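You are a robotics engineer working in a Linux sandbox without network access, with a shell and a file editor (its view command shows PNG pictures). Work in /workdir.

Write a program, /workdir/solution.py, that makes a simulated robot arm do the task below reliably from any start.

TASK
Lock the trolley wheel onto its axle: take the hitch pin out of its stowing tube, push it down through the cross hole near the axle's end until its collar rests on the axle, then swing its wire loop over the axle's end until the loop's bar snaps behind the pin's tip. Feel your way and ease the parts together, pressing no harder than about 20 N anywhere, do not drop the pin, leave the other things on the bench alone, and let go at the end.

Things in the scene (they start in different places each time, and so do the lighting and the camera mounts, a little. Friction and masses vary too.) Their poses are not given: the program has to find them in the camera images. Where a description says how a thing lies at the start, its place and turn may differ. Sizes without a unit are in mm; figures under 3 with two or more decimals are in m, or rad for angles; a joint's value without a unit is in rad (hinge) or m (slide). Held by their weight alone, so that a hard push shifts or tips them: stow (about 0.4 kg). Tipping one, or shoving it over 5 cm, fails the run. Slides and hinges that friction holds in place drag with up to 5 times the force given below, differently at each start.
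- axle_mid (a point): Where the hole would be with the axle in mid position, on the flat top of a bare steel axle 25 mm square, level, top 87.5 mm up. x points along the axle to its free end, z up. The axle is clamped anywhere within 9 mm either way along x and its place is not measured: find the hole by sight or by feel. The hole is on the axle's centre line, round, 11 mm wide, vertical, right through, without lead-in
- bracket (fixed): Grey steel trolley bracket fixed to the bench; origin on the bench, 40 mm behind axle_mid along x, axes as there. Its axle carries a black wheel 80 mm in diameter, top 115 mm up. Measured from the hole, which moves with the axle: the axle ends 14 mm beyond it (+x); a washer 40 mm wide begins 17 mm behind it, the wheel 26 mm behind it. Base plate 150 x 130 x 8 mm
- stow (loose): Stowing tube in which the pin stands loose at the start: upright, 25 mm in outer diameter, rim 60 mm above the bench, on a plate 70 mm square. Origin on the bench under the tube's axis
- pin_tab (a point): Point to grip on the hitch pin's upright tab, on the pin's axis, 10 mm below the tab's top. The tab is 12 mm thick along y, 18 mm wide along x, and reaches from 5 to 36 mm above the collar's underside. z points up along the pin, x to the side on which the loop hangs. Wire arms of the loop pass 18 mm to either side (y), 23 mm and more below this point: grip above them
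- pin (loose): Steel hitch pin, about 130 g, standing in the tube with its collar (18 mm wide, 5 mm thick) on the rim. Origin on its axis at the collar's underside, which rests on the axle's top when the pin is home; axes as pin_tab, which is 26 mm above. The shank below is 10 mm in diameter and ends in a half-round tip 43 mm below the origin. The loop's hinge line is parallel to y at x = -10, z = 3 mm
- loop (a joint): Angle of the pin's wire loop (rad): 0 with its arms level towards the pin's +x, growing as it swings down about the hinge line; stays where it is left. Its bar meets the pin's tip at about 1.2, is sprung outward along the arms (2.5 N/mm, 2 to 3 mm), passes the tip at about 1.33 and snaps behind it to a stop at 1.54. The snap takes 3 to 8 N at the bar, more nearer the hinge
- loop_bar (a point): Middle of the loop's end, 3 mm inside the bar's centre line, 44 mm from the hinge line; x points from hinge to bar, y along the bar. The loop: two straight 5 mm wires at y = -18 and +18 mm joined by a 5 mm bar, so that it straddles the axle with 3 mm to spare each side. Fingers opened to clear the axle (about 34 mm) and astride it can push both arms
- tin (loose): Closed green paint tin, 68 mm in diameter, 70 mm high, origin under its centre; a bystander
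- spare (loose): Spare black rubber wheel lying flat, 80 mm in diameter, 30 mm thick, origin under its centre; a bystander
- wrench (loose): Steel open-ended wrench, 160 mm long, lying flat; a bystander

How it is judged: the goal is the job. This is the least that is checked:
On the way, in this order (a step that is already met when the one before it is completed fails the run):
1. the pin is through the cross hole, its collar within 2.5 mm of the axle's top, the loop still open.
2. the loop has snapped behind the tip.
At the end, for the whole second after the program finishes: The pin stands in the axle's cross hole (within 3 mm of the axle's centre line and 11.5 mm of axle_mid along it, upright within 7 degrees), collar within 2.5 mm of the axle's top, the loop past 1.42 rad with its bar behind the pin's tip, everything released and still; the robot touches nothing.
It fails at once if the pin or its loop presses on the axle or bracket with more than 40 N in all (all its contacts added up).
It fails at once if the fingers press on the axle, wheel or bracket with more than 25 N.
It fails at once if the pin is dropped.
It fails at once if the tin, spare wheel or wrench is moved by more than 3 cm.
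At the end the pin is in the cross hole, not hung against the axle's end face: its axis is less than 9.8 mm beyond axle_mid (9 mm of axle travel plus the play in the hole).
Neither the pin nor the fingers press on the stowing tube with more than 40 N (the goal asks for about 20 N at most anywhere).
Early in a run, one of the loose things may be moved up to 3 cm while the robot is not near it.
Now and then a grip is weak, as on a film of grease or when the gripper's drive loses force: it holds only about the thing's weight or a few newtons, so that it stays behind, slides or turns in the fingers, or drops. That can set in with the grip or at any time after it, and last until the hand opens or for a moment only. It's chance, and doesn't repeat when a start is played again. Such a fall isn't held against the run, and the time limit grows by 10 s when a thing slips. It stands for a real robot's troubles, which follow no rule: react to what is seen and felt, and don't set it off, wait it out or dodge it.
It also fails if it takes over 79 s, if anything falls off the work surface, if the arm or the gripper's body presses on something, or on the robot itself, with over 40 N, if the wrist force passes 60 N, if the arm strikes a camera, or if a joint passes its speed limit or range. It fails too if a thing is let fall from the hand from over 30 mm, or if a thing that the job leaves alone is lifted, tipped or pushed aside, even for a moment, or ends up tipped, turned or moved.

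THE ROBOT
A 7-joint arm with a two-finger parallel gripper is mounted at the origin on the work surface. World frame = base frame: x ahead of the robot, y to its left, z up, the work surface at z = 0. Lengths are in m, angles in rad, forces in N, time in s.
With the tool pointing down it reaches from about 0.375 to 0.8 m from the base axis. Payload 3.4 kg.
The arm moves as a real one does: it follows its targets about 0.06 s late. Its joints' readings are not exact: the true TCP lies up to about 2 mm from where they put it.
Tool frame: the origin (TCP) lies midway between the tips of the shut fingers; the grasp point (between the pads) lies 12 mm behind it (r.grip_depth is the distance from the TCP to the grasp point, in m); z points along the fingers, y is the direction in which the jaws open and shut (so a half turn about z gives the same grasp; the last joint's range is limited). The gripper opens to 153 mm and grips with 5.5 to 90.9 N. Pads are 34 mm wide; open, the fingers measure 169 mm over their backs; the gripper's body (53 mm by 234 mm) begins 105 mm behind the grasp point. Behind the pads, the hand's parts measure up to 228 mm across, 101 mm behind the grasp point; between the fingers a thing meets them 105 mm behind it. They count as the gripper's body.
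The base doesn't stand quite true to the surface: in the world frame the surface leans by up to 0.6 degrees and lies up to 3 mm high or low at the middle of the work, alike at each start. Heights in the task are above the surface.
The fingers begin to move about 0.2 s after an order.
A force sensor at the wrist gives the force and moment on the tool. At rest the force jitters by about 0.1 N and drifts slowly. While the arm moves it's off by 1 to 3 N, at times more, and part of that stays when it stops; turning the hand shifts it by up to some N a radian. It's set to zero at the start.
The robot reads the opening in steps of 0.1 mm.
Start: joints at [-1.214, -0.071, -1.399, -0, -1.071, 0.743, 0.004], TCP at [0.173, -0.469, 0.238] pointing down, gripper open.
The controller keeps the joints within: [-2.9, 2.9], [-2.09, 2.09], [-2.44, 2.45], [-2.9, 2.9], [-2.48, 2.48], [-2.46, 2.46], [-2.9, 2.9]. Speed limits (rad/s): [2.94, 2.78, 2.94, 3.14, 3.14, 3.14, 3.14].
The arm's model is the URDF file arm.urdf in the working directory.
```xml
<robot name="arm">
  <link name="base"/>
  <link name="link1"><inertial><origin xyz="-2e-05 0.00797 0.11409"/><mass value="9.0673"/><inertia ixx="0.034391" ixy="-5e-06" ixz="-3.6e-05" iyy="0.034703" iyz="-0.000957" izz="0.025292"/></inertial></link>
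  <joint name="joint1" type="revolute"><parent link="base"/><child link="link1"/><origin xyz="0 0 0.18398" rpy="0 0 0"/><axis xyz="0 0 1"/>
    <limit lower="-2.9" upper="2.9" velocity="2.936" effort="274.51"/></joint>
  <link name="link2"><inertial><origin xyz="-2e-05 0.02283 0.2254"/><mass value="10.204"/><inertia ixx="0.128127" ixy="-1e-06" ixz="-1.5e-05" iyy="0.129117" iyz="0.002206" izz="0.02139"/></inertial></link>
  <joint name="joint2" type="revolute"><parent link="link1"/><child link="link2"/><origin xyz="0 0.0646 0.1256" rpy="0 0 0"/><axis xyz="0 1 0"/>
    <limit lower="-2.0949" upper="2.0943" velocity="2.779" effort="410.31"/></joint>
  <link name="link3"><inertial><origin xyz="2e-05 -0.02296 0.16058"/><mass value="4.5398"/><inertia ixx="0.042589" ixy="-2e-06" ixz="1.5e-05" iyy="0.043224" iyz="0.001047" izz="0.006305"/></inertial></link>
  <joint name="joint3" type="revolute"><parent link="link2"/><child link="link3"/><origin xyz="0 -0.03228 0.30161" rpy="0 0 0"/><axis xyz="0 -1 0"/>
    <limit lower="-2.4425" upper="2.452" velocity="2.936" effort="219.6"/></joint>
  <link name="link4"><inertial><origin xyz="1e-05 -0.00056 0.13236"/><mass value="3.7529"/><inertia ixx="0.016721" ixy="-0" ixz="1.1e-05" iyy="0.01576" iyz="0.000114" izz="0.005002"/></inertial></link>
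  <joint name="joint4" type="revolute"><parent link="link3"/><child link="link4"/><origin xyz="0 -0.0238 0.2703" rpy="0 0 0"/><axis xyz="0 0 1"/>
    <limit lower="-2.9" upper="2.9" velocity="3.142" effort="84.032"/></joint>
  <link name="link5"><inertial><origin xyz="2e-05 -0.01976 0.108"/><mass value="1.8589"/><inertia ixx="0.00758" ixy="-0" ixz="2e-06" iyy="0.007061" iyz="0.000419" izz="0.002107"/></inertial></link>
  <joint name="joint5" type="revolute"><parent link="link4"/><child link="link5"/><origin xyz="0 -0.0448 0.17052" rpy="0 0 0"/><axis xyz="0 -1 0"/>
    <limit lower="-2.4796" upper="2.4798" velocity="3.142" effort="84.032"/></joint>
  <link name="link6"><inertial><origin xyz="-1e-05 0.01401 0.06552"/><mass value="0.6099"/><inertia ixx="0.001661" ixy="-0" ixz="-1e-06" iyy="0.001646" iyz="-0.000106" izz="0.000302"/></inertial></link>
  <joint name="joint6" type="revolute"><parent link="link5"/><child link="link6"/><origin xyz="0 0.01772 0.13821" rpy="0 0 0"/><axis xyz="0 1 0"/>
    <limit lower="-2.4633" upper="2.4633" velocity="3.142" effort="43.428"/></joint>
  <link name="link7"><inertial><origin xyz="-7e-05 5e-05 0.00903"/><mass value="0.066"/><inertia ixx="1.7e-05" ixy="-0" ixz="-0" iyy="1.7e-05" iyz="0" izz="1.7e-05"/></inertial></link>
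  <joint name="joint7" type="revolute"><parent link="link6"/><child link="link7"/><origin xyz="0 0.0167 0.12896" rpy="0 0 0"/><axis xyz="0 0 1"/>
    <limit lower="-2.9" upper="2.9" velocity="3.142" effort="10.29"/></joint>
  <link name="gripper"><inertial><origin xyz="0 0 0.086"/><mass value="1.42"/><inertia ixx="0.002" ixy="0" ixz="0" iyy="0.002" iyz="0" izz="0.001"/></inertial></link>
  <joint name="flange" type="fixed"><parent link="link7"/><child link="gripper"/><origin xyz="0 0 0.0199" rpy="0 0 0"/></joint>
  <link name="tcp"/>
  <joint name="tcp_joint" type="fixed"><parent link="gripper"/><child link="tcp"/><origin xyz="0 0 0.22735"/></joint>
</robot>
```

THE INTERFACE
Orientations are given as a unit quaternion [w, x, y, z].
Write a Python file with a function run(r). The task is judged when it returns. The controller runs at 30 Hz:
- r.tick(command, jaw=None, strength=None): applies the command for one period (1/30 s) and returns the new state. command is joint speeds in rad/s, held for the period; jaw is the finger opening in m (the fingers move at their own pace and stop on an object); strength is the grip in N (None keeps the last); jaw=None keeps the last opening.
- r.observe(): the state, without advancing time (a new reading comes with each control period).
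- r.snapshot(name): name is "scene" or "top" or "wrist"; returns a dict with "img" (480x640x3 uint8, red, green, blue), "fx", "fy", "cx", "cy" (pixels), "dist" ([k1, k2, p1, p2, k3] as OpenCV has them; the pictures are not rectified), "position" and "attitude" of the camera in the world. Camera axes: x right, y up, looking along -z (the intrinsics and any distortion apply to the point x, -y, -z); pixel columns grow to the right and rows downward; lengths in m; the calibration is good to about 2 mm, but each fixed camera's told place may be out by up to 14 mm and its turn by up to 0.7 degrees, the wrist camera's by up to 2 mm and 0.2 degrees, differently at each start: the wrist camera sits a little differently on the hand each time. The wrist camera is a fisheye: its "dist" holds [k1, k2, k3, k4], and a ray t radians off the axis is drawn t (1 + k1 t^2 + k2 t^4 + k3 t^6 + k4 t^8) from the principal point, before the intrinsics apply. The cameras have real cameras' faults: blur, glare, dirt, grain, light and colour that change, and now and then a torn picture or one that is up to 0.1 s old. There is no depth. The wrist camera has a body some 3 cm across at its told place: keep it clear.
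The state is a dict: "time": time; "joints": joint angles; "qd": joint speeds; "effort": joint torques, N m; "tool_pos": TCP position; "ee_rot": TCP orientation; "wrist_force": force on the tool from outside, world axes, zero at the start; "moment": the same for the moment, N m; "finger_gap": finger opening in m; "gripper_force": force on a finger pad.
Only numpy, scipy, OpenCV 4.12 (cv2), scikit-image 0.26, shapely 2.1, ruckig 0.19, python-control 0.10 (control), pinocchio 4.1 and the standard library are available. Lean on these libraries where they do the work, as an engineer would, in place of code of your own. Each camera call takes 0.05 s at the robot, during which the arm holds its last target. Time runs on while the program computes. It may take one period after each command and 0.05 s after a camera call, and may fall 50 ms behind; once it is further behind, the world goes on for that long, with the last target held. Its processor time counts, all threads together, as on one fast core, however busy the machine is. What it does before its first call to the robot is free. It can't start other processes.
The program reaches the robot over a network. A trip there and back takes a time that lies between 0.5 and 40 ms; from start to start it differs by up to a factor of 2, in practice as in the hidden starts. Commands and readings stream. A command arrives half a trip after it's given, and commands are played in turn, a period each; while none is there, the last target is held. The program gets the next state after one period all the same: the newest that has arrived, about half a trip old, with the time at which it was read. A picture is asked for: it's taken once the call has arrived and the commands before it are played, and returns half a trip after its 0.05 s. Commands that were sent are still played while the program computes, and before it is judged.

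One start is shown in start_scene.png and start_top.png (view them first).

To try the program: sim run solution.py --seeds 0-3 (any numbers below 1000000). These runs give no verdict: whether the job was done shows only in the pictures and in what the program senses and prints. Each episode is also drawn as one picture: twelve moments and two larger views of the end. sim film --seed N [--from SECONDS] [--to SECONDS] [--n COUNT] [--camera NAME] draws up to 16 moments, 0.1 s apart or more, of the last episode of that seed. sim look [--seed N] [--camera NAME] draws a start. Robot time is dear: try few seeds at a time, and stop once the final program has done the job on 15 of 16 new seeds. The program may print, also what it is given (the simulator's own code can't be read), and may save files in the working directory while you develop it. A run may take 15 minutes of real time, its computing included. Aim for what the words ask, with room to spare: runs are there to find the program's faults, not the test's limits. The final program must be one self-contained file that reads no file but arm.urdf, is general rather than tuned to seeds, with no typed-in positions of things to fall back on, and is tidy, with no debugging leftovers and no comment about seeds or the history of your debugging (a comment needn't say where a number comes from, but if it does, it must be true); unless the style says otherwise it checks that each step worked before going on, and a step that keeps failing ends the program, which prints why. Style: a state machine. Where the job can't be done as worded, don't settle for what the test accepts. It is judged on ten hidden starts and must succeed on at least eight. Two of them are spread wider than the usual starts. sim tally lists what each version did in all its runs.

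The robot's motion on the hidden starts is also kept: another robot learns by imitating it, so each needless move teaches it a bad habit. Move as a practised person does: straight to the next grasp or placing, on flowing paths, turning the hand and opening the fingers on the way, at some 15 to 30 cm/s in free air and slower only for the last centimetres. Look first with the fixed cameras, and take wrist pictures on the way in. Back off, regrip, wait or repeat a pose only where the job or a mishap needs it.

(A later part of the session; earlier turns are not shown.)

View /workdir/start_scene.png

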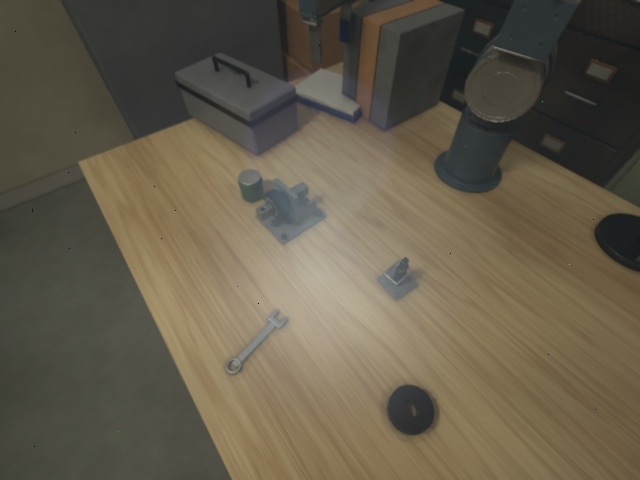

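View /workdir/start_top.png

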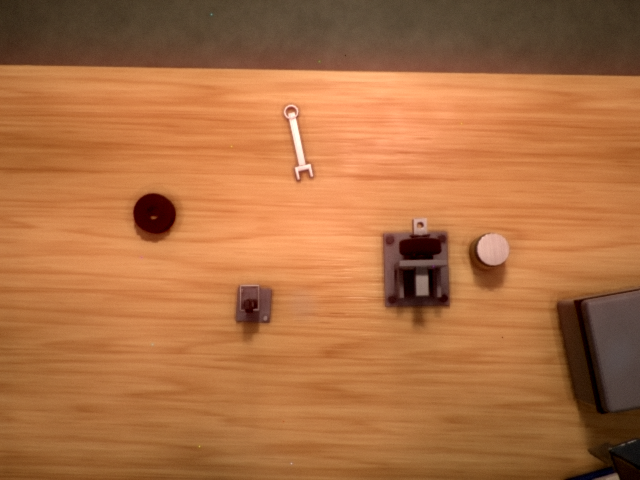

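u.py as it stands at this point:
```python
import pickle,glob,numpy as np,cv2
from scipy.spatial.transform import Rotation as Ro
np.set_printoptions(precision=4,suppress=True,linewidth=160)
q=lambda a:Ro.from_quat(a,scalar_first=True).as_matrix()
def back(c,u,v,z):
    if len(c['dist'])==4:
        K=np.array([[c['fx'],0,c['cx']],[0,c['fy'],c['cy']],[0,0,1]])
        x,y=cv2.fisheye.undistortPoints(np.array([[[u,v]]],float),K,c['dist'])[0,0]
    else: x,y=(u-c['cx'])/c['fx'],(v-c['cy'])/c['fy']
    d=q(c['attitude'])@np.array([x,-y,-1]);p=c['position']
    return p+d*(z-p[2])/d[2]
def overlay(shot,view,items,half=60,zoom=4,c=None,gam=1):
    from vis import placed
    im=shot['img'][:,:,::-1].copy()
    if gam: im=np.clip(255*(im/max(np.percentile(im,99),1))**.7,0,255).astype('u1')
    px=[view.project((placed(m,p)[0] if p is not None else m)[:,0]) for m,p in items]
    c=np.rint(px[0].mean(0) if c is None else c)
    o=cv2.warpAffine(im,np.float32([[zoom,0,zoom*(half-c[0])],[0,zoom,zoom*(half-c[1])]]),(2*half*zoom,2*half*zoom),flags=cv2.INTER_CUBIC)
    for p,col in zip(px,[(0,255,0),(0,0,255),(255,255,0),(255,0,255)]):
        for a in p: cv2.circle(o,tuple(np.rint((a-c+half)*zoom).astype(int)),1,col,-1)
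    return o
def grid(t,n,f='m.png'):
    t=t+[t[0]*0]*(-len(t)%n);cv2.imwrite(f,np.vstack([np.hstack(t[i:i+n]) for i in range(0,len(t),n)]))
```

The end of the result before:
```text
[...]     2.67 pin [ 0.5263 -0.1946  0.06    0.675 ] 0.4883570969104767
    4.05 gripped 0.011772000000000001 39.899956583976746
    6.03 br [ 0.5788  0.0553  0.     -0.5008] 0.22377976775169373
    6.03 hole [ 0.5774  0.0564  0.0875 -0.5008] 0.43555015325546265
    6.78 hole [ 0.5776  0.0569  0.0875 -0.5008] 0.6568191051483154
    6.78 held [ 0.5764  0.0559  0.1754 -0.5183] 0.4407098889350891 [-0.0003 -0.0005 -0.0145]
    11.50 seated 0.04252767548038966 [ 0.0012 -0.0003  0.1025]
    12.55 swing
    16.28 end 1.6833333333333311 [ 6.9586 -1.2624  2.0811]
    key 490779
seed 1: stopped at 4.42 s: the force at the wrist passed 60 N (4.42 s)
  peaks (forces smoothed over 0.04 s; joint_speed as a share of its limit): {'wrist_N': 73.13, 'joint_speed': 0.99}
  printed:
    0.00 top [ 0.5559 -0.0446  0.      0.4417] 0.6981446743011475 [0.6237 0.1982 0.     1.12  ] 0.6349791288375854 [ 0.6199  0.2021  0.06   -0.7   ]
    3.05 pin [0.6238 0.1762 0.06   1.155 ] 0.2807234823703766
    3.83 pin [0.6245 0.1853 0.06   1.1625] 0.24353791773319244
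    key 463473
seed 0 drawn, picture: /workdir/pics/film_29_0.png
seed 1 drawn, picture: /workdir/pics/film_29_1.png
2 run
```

```bash
cd /workdir; cat > show.py <<'E'
from u import *
import sys
T=[]
for k in sys.argv[1:]:
    S,L,M=pickle.load(open(glob.glob(f'data/r_{k}*')[0],'rb'))
    for s in S:
        if s['name']=='wrist':
            im=s['img'][40:380,120:520,::-1].copy();m=im.mean()
            if m<40: im=np.clip(255*(im/max(np.percentile(im,99),1))**.7,0,255).astype('u1')
            im=cv2.resize(im,None,fx=1.2,fy=1.2);cv2.putText(im,'%s %.1f m%d'%(k,s['s']['time'],m),(5,20),0,.6,(0,255,0),2);T.append(im)
grid(T,4)
E
python show.py 490779 463473; python -c "
from u import *
S,L,M=pickle.load(open('data/r_490779.pkl','rb'))
for c,j,s in L:
    if s['time']>7.2 and (s['time']<12 or s['time']>12.5) and round(s['time']*30)%3==0: print('%.2f'%s['time'],(s['tool_pos']*1e3).round(1),s['wrist_force'].round(1),s['moment'].round(2),round(s['finger_gap']*1e3,1),round(s['gripper_force'],1))
"
```

View /workdir/m.png

View /workdir/pics/film_29_0.png

```text
7.30 [577.3  57.1 163.6] [-2.5 -0.4 -2. ] [-0.    0.07 -0.02] 11.8 39.9
7.40 [575.6  57.  153. ] [-2.7  0.  -1.5] [-0.01  0.08 -0.03] 11.8 39.9
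7.50 [575.8  57.  149. ] [-2.6 -0.4 -1.9] [ 0.    0.11 -0.01] 11.8 39.9
7.60 [577.4  57.2 149.2] [-2.2 -0.2 -1.3] [-0.    0.06 -0.02] 11.8 39.9
7.70 [578.3  57.3 149.4] [-2.3 -0.2 -1.5] [ 0.02  0.08 -0.03] 11.8 39.9
7.80 [578.7  57.4 149.2] [-2.1 -0.  -1.2] [-0.    0.06 -0.03] 11.8 39.9
7.90 [578.6  57.4 148.4] [-2.3  0.1 -1.1] [ 0.    0.07 -0.02] 11.8 39.9
8.00 [578.2  57.3 147.3] [-2.5 -0.4 -1.2] [0.   0.09 0.  ] 11.8 39.9
8.10 [578.   57.3 146.4] [-2.2 -0.1 -1. ] [-0.01  0.09 -0.02] 11.8 39.9
8.20 [578.   57.4 145.4] [-2.4 -0.2 -1.2] [-0.01  0.1  -0.  ] 11.8 39.9
8.30 [578.   57.3 144.6] [-2.1 -0.4 -1.2] [ 0.01  0.08 -0.  ] 11.8 39.9
8.40 [577.9  57.3 143.7] [-2.3 -0.5 -0.9] [-0.01  0.09 -0.02] 11.8 39.9
8.50 [578.1  57.3 143. ] [-1.8 -0.7 -0.5] [-0.12 -0.07 -0.02] 11.8 39.9
8.60 [578.3  57.3 142.4] [-1.3 -1.3 -0.3] [-0.24 -0.2   0.  ] 11.8 39.9
8.70 [578.4  57.3 141.8] [-0.9 -1.8  0.1] [-0.38 -0.34 -0.01] 11.8 39.9
8.80 [578.6  57.3 141.2] [-0.4 -1.9 -0.2] [-0.48 -0.45 -0.02] 11.8 39.9
8.90 [578.6  57.2 140.5] [-0.4 -2.5  0.4] [-0.59 -0.52 -0.  ] 11.8 39.9
9.00 [578.7  57.1 139.8] [-0.2 -2.4 -0.3] [-0.56 -0.57 -0.03] 11.8 39.9
9.10 [578.6  56.9 139. ] [-0.6 -1.2 -0.7] [-0.22 -0.49 -0.02] 11.8 39.9
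9.20 [578.7  56.6 138.3] [-0.5 -0.8 -0.9] [-0.07 -0.46 -0.03] 11.8 39.9
9.30 [578.8  56.5 137.1] [-1.5 -0.5 -0.7] [ 0.02 -0.19 -0.02] 11.8 39.9
9.40 [578.7  56.5 134.3] [-1.4 -0.3 -0.4] [ 0.02 -0.31 -0.03] 11.8 39.9
9.50 [578.7  56.5 131.2] [-0.7 -0.2 -0.8] [ 0.06 -0.48 -0.01] 11.8 39.9
9.60 [578.7  56.5 128.5] [-0.1 -0.5 -0.1] [ 0.08 -0.39 -0.02] 11.8 39.9
9.70 [578.8  56.5 126. ] [-0.9 -0.1 -0.9] [ 0.06 -0.31 -0.  ] 11.8 39.9
9.80 [578.9  56.4 123.5] [-1.4 -0.  -0.8] [ 0.08 -0.2   0.01] 11.8 39.9
9.90 [578.9  56.5 120.7] [-1.8  0.2 -1.1] [ 0.1  -0.19 -0.01] 11.8 39.9
10.00 [578.9  56.5 117.9] [-1.5  0.4 -1.1] [ 0.1  -0.16 -0.  ] 11.8 39.9
10.10 [578.9  56.5 115. ] [-1.3  0.1 -1. ] [ 0.09 -0.12 -0.02] 11.8 39.9
10.20 [578.9  56.4 112.1] [-1.7  0.5 -1.2] [ 0.12 -0.13 -0.02] 11.8 39.9
10.30 [578.9  56.5 109.2] [-1.4 -0.2 -0.9] [ 0.13 -0.13 -0.02] 11.8 39.9
10.40 [578.9  56.5 107.4] [-1.2  0.5 -1. ] [ 0.22 -0.3  -0.01] 11.8 39.9
10.50 [578.9  56.5 107.2] [-1.8  0.  -0.8] [ 0.09 -0.05 -0.02] 11.8 39.9
10.60 [579.   56.5 106.8] [-2.1 -0.4 -0.9] [0.   0.07 0.  ] 11.8 39.9
10.70 [579.   56.5 106. ] [-1.9 -0.5 -0.8] [ 0.01  0.06 -0.02] 11.8 39.9
10.80 [579.   56.5 105.1] [-2.5 -0.6 -1. ] [ 0.01  0.04 -0.02] 11.8 39.9
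10.90 [579.   56.5 104.3] [-2.1 -0.4 -1. ] [ 0.02  0.09 -0.02] 11.8 39.9
11.00 [579.   56.5 103.5] [-2.2 -0.4 -1.3] [-0.01  0.08 -0.01] 11.8 39.9
11.10 [579.1  56.5 102.8] [-2.3 -0.6 -1.3] [-0.02  0.07 -0.01] 11.8 39.9
11.20 [579.2  56.5 102.6] [-4.6 -0.1 10.1] [-0.01  0.7  -0.02] 11.8 39.9
11.30 [579.2  56.5 102.6] [-3.6 -0.5  6.1] [-0.03  0.46 -0.02] 11.8 39.9
11.40 [579.2  56.5 102.7] [-2.9 -0.5  3.8] [-0.04  0.24 -0.01] 11.8 39.9
11.50 [579.2  56.5 102.7] [-3.  -0.3  4.3] [-0.03  0.26 -0.02] 11.8 39.9
11.60 [579.2  56.5 102.7] [-2.9 -0.4  4.2] [-0.04  0.23 -0.  ] 11.8 39.9
11.70 [579.2  56.5 102.7] [-2.8 -0.4  3.8] [-0.03  0.2  -0.01] 11.8 39.9
11.80 [579.   56.5 102.4] [-2.4 -0.4  0.1] [-0.01  0.08 -0.01] 24.9 0.0
11.90 [578.7  56.4 102.2] [-2.2 -0.4 -0.1] [ 0.    0.09 -0.04] 30.3 0.0
```

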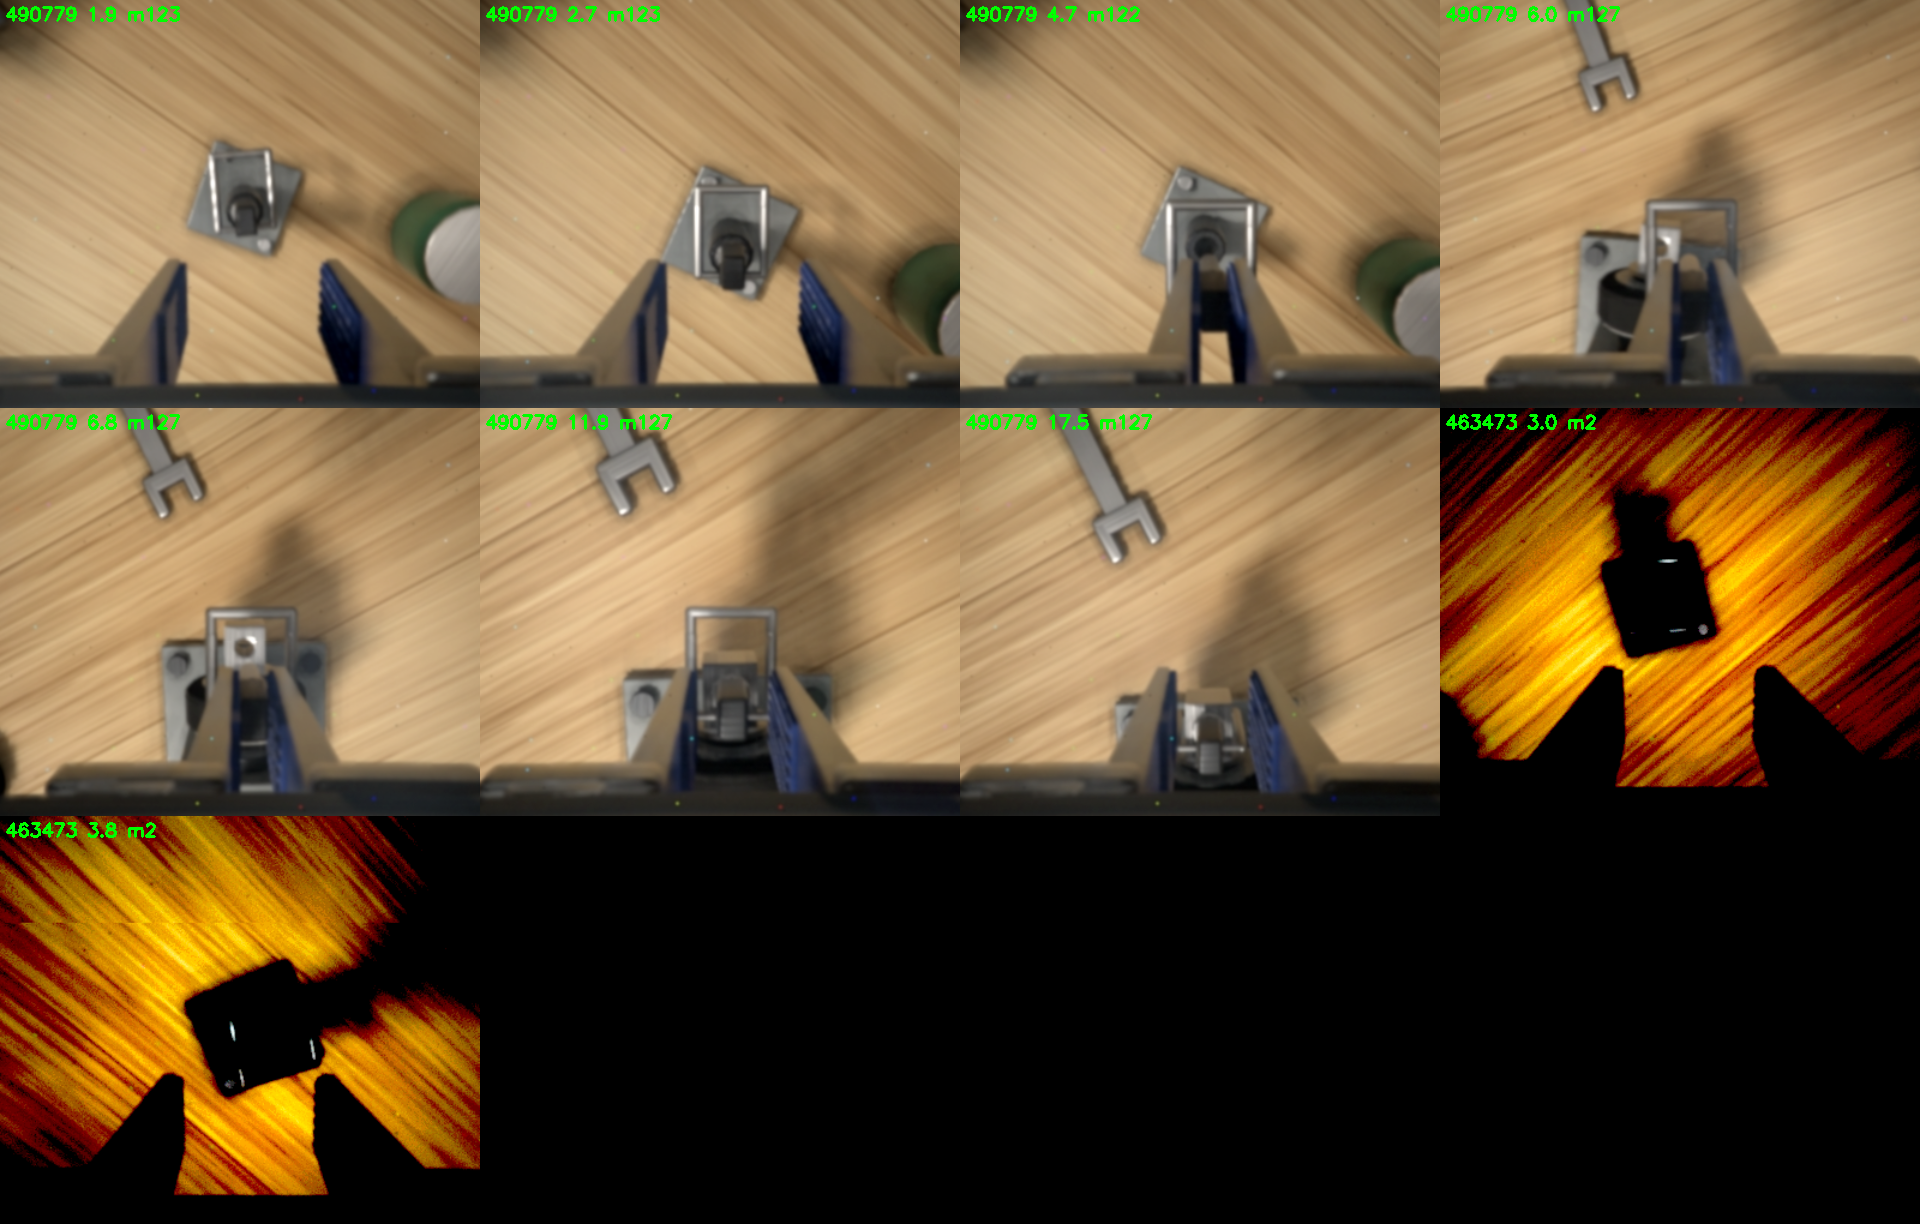

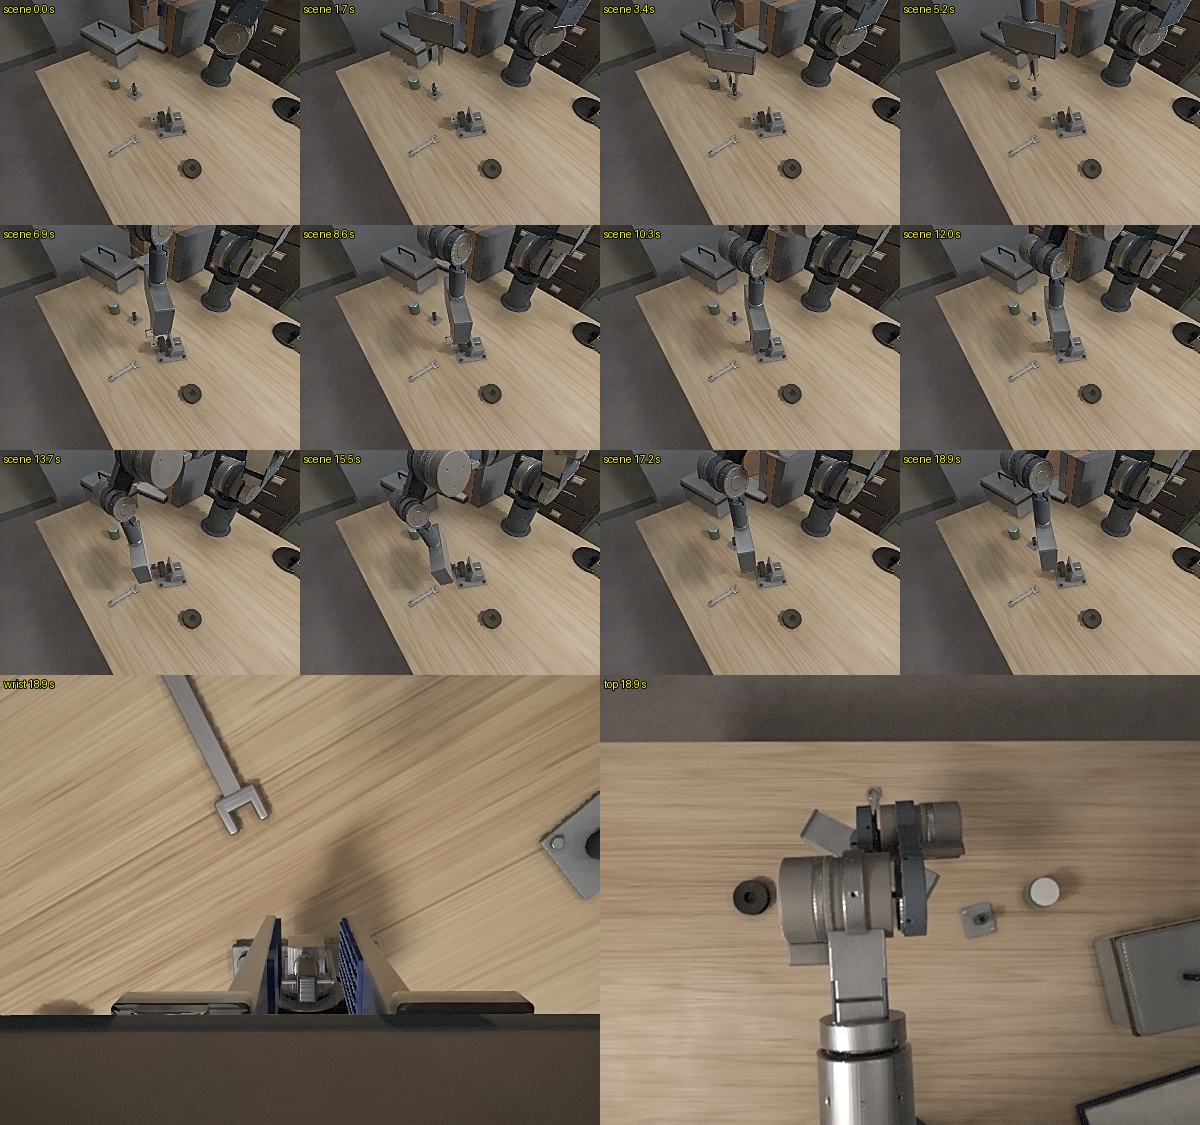

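```bash
cd /workdir; python -c "
from u import *
T=[]
for f in glob.glob('data/s_*'):
    d=pickle.load(open(f,'rb'));im=d['wrist']['img']
    if im.mean()<40:
        print(f,im.mean().round(1),np.percentile(im[:340],[50,90,99],axis=(0,1)).ravel(),im[50:100,50:100].mean((0,1)),im[200:250,220:280].mean((0,1)))
        o=np.clip(255*np.log1p(im[:,:,::-1].astype('f4'))/np.log1p(np.percentile(im,99.5)),0,255).astype('u1');T.append(cv2.resize(o,None,fx=.75,fy=.75))
S,L,M=pickle.load(open('data/r_463473.pkl','rb'));print(S[1]['img'][200:206,270:300,0],S[1]['img'][200:206,270:300,1])
grid(T,4)
S,L,M=pickle.load(open('data/r_490779.pkl','rb'))
for t,i,a in M:
    if a[0]=='t':print(a[1],a[2].round(1),end='; ')
"
```

View /workdir/m.png

```text
data/s_458169.pkl 38.5 [ 51.  58.  56.  91.  87.  81.  98. 105. 110.] [34.9704 43.7964 48.4872] [93.5143 85.5823 68.0123]
data/s_490490.pkl 6.6 [ 7.  4.  0. 34. 23. 13. 58. 45. 31.] [0.3536 0.598  0.216 ] [25.5727 18.7683 10.3967]
data/s_505173.pkl 5.8 [10.  7.  0. 26. 23. 16. 33. 32. 26.] [0. 0. 0.] [26.3063 19.5637  4.8403]
data/s_477516.pkl 2.0 [ 0.  0.  0. 20. 10.  0. 25. 14.  4.] [0. 0. 0.] [25.1563 13.8923  1.7997]
data/s_500985.pkl 13.6 [28. 23.  7. 52. 37. 18. 63. 45. 25.] [23.3352 21.1224 12.9368] [53.847  37.116  14.2823]
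data/s_463473.pkl 1.9 [ 0.  0.  0. 19. 14.  3. 28. 24. 11.] [0. 0. 0.] [26.3317 21.264   9.164 ]
data/s_499219.pkl 1.9 [ 0.  0.  0. 17. 10.  0. 21. 13.  5.] [0. 0. 0.] [20.2683 11.9027  0.0633]
data/s_482960.pkl 2.7 [ 0.  0.  0. 18. 13.  7. 24. 21. 18.] [0. 0. 0.] [6.3453 2.729  0.0197]
data/s_500304.pkl 4.3 [ 1.  0.  0. 21. 20. 19. 27. 27. 27.] [0. 0. 0.] [9.924  4.8457 0.1457]
data/s_466664.pkl 1.3 [ 0.  0.  0. 11.  6.  1. 16. 10. 10.] [0. 0. 0.] [12.0927  6.0687  0.0003]
data/s_494100.pkl 28.6 [48. 41. 31. 83. 68. 60. 93. 87. 81.] [29.3668 27.3356 26.6632] [81.2303 63.445  41.9437]
[[0 0 0 0 0 0 0 0 0 0 0 0 0 0 0 0 0 0 0 0 0 0 0 0 0 0 0 0 0 0]
 [0 0 0 0 0 0 0 0 0 0 0 0 0 0 0 0 0 0 0 0 0 0 0 0 0 0 0 0 0 0]
 [0 0 0 0 0 0 0 0 0 0 0 0 0 0 0 0 0 0 0 0 0 0 0 0 0 0 0 0 0 0]
 [0 0 0 0 0 0 0 0 0 0 0 0 0 0 0 0 0 0 0 0 0 0 0 0 0 0 0 0 0 0]
 [0 0 0 0 0 0 0 0 0 0 0 0 0 0 0 0 0 0 0 0 0 0 0 0 0 0 0 0 0 0]
 [0 0 0 0 0 0 0 0 0 0 0 0 0 0 0 0 0 0 0 0 0 0 0 0 0 0 0 0 0 0]] [[0 0 0 0 0 0 0 0 0 0 0 0 0 0 0 0 0 0 0 0 0 0 0 0 0 0 0 0 0 0]
 [0 0 0 0 0 0 0 0 0 0 0 0 0 0 0 0 0 0 0 0 0 0 0 0 0 0 0 0 0 0]
 [0 0 0 0 0 0 0 0 0 0 0 0 0 0 0 0 0 0 0 0 0 0 0 0 0 0 0 0 0 0]
 [0 0 0 0 0 0 0 0 0 0 0 0 0 0 0 0 0 0 0 0 0 0 0 0 0 0 0 0 0 0]
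 [0 0 0 0 0 0 0 0 0 0 0 0 0 0 0 0 0 0 0 0 0 0 0 0 0 0 0 0 0 0]
 [0 0 0 0 0 0 0 0 0 0 0 0 0 0 0 0 0 0 0 0 0 0 0 0 0 0 0 0 0 0]]
0.933 [ 0.5 -0.   2.8]; 0.967 [-0.4 -0.1  2.5]; 1.0 [-0.  -0.1  3. ]; 1.033 [ 0.3 -0.5  3.3]; 1.067 [ 0.2 -1.   2.7]; 1.075 [-0.4 -0.6  3.2]; 1.083 [-0.2 -1.4  2.6]; 1.092 [-0.3 -0.9  3.2]; 1.1 [-0.4 -0.8  3.5]; 1.108 [ 0.  -0.3  3.6]; 1.117 [ 0.3 -0.3  2.6]; 1.125 [0.4 0.  2.1]; 1.133 [ 0.8 -0.1  2.4]; 1.142 [ 1.  -0.5  1.8]; 1.15 [0.4 0.4 2.1]; 1.158 [0.5 0.1 2.3]; 1.167 [1.  0.1 2.2]; 1.175 [ 0.8 -0.5  2.2]; 1.183 [ 0.7 -0.4  2.4]; 1.192 [ 0.5 -0.4  2.7]; 1.2 [ 0.8 -0.6  2.6]; 1.208 [ 1.  -0.7  2.6]; 1.217 [ 0.9 -0.3  2.6]; 1.225 [ 0.7 -0.5  2.4]; 1.233 [ 0.7 -0.4  2.6]; 1.242 [0.8 0.1 2.8]; 1.25 [ 1.  -0.3  2.4]; 1.258 [ 1.  -0.3  2.1]; 1.267 [ 1.  -0.6  2.4]; 1.275 [ 0.9 -0.6  2.4]; 1.283 [ 0.9 -0.3  2.4]; 1.292 [ 1.2 -0.6  2.3]; 1.3 [ 1.5 -0.5  2.5]; 1.308 [ 1.8 -0.3  2.8]; 1.317 [ 1.9 -0.3  2.8]; 1.325 [ 2.3 -0.4  2.4]; 1.333 [ 2.7 -0.6  2.5]; 1.342 [ 3.2 -0.5  2.4]; 1.35 [ 3.4 -0.4  2.5]; 1.358 [ 3.5 -0.2  2.4]; 1.367 [ 4.  -0.5  2.3]; 1.375 [ 4.1 -0.6  3. ]; 1.383 [ 3.9 -0.3  2.9]; 1.392 [ 4.4 -0.2  2.6]; 1.4 [ 4.  -0.3  2.4]; 1.408 [ 4.1 -0.1  2.3]; 1.417 [ 4.1 -0.1  1.9]; 1.425 [3.4 0.2 1.6]; 1.433 [2.5 0.3 1.2]; 1.442 [1.3 0.1 0.6]; 1.45 [ 0.8 -0.3  0.3]; 1.458 [ 0.7 -0.5  1.1]; 1.467 [ 0.9 -0.5  1.6]; 1.475 [ 1.2 -0.1  1.7]; 1.483 [ 1.1 -0.5  1.9]; 1.492 [ 1.2 -0.7  1.7]; 1.5 [ 1.5 -0.9  1.4]; 1.508 [ 1.  -0.7  1.2]; 1.517 [ 2.1 -0.3  1.4]; 1.525 [ 2.  -0.5  0.8]; 1.533 [ 1.9 -0.1  0.6]; 1.542 [ 1.7 -0.1  1.2]; 1.55 [ 2.  -0.2  1. ]; 1.558 [1.7 0.  1.1]; 1.567 [ 1.5 -0.2  1.2]; 1.575 [ 1.5 -0.2  1.1]; 1.583 [ 1.7 -0.2  0.9]; 1.592 [ 1.1 -0.1  0.9]; 1.6 [1.7 0.  0.9]; 1.608 [ 1.9 -0.2  1.1]; 1.617 [ 2.4 -0.5  1.4]; 1.625 [ 3.2 -0.6  1.4]; 1.633 [ 3.6 -0.4  1.5]; 1.642 [ 4.  -0.4  1.8]; 1.65 [ 4.8 -0.6  1.6]; 1.658 [ 5.2 -1.   2.1]; 1.667 [ 5.9 -1.1  2.1]; 1.675 [ 6.5 -1.2  2.1]; 1.683 [ 7.  -1.3  2.1];
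```

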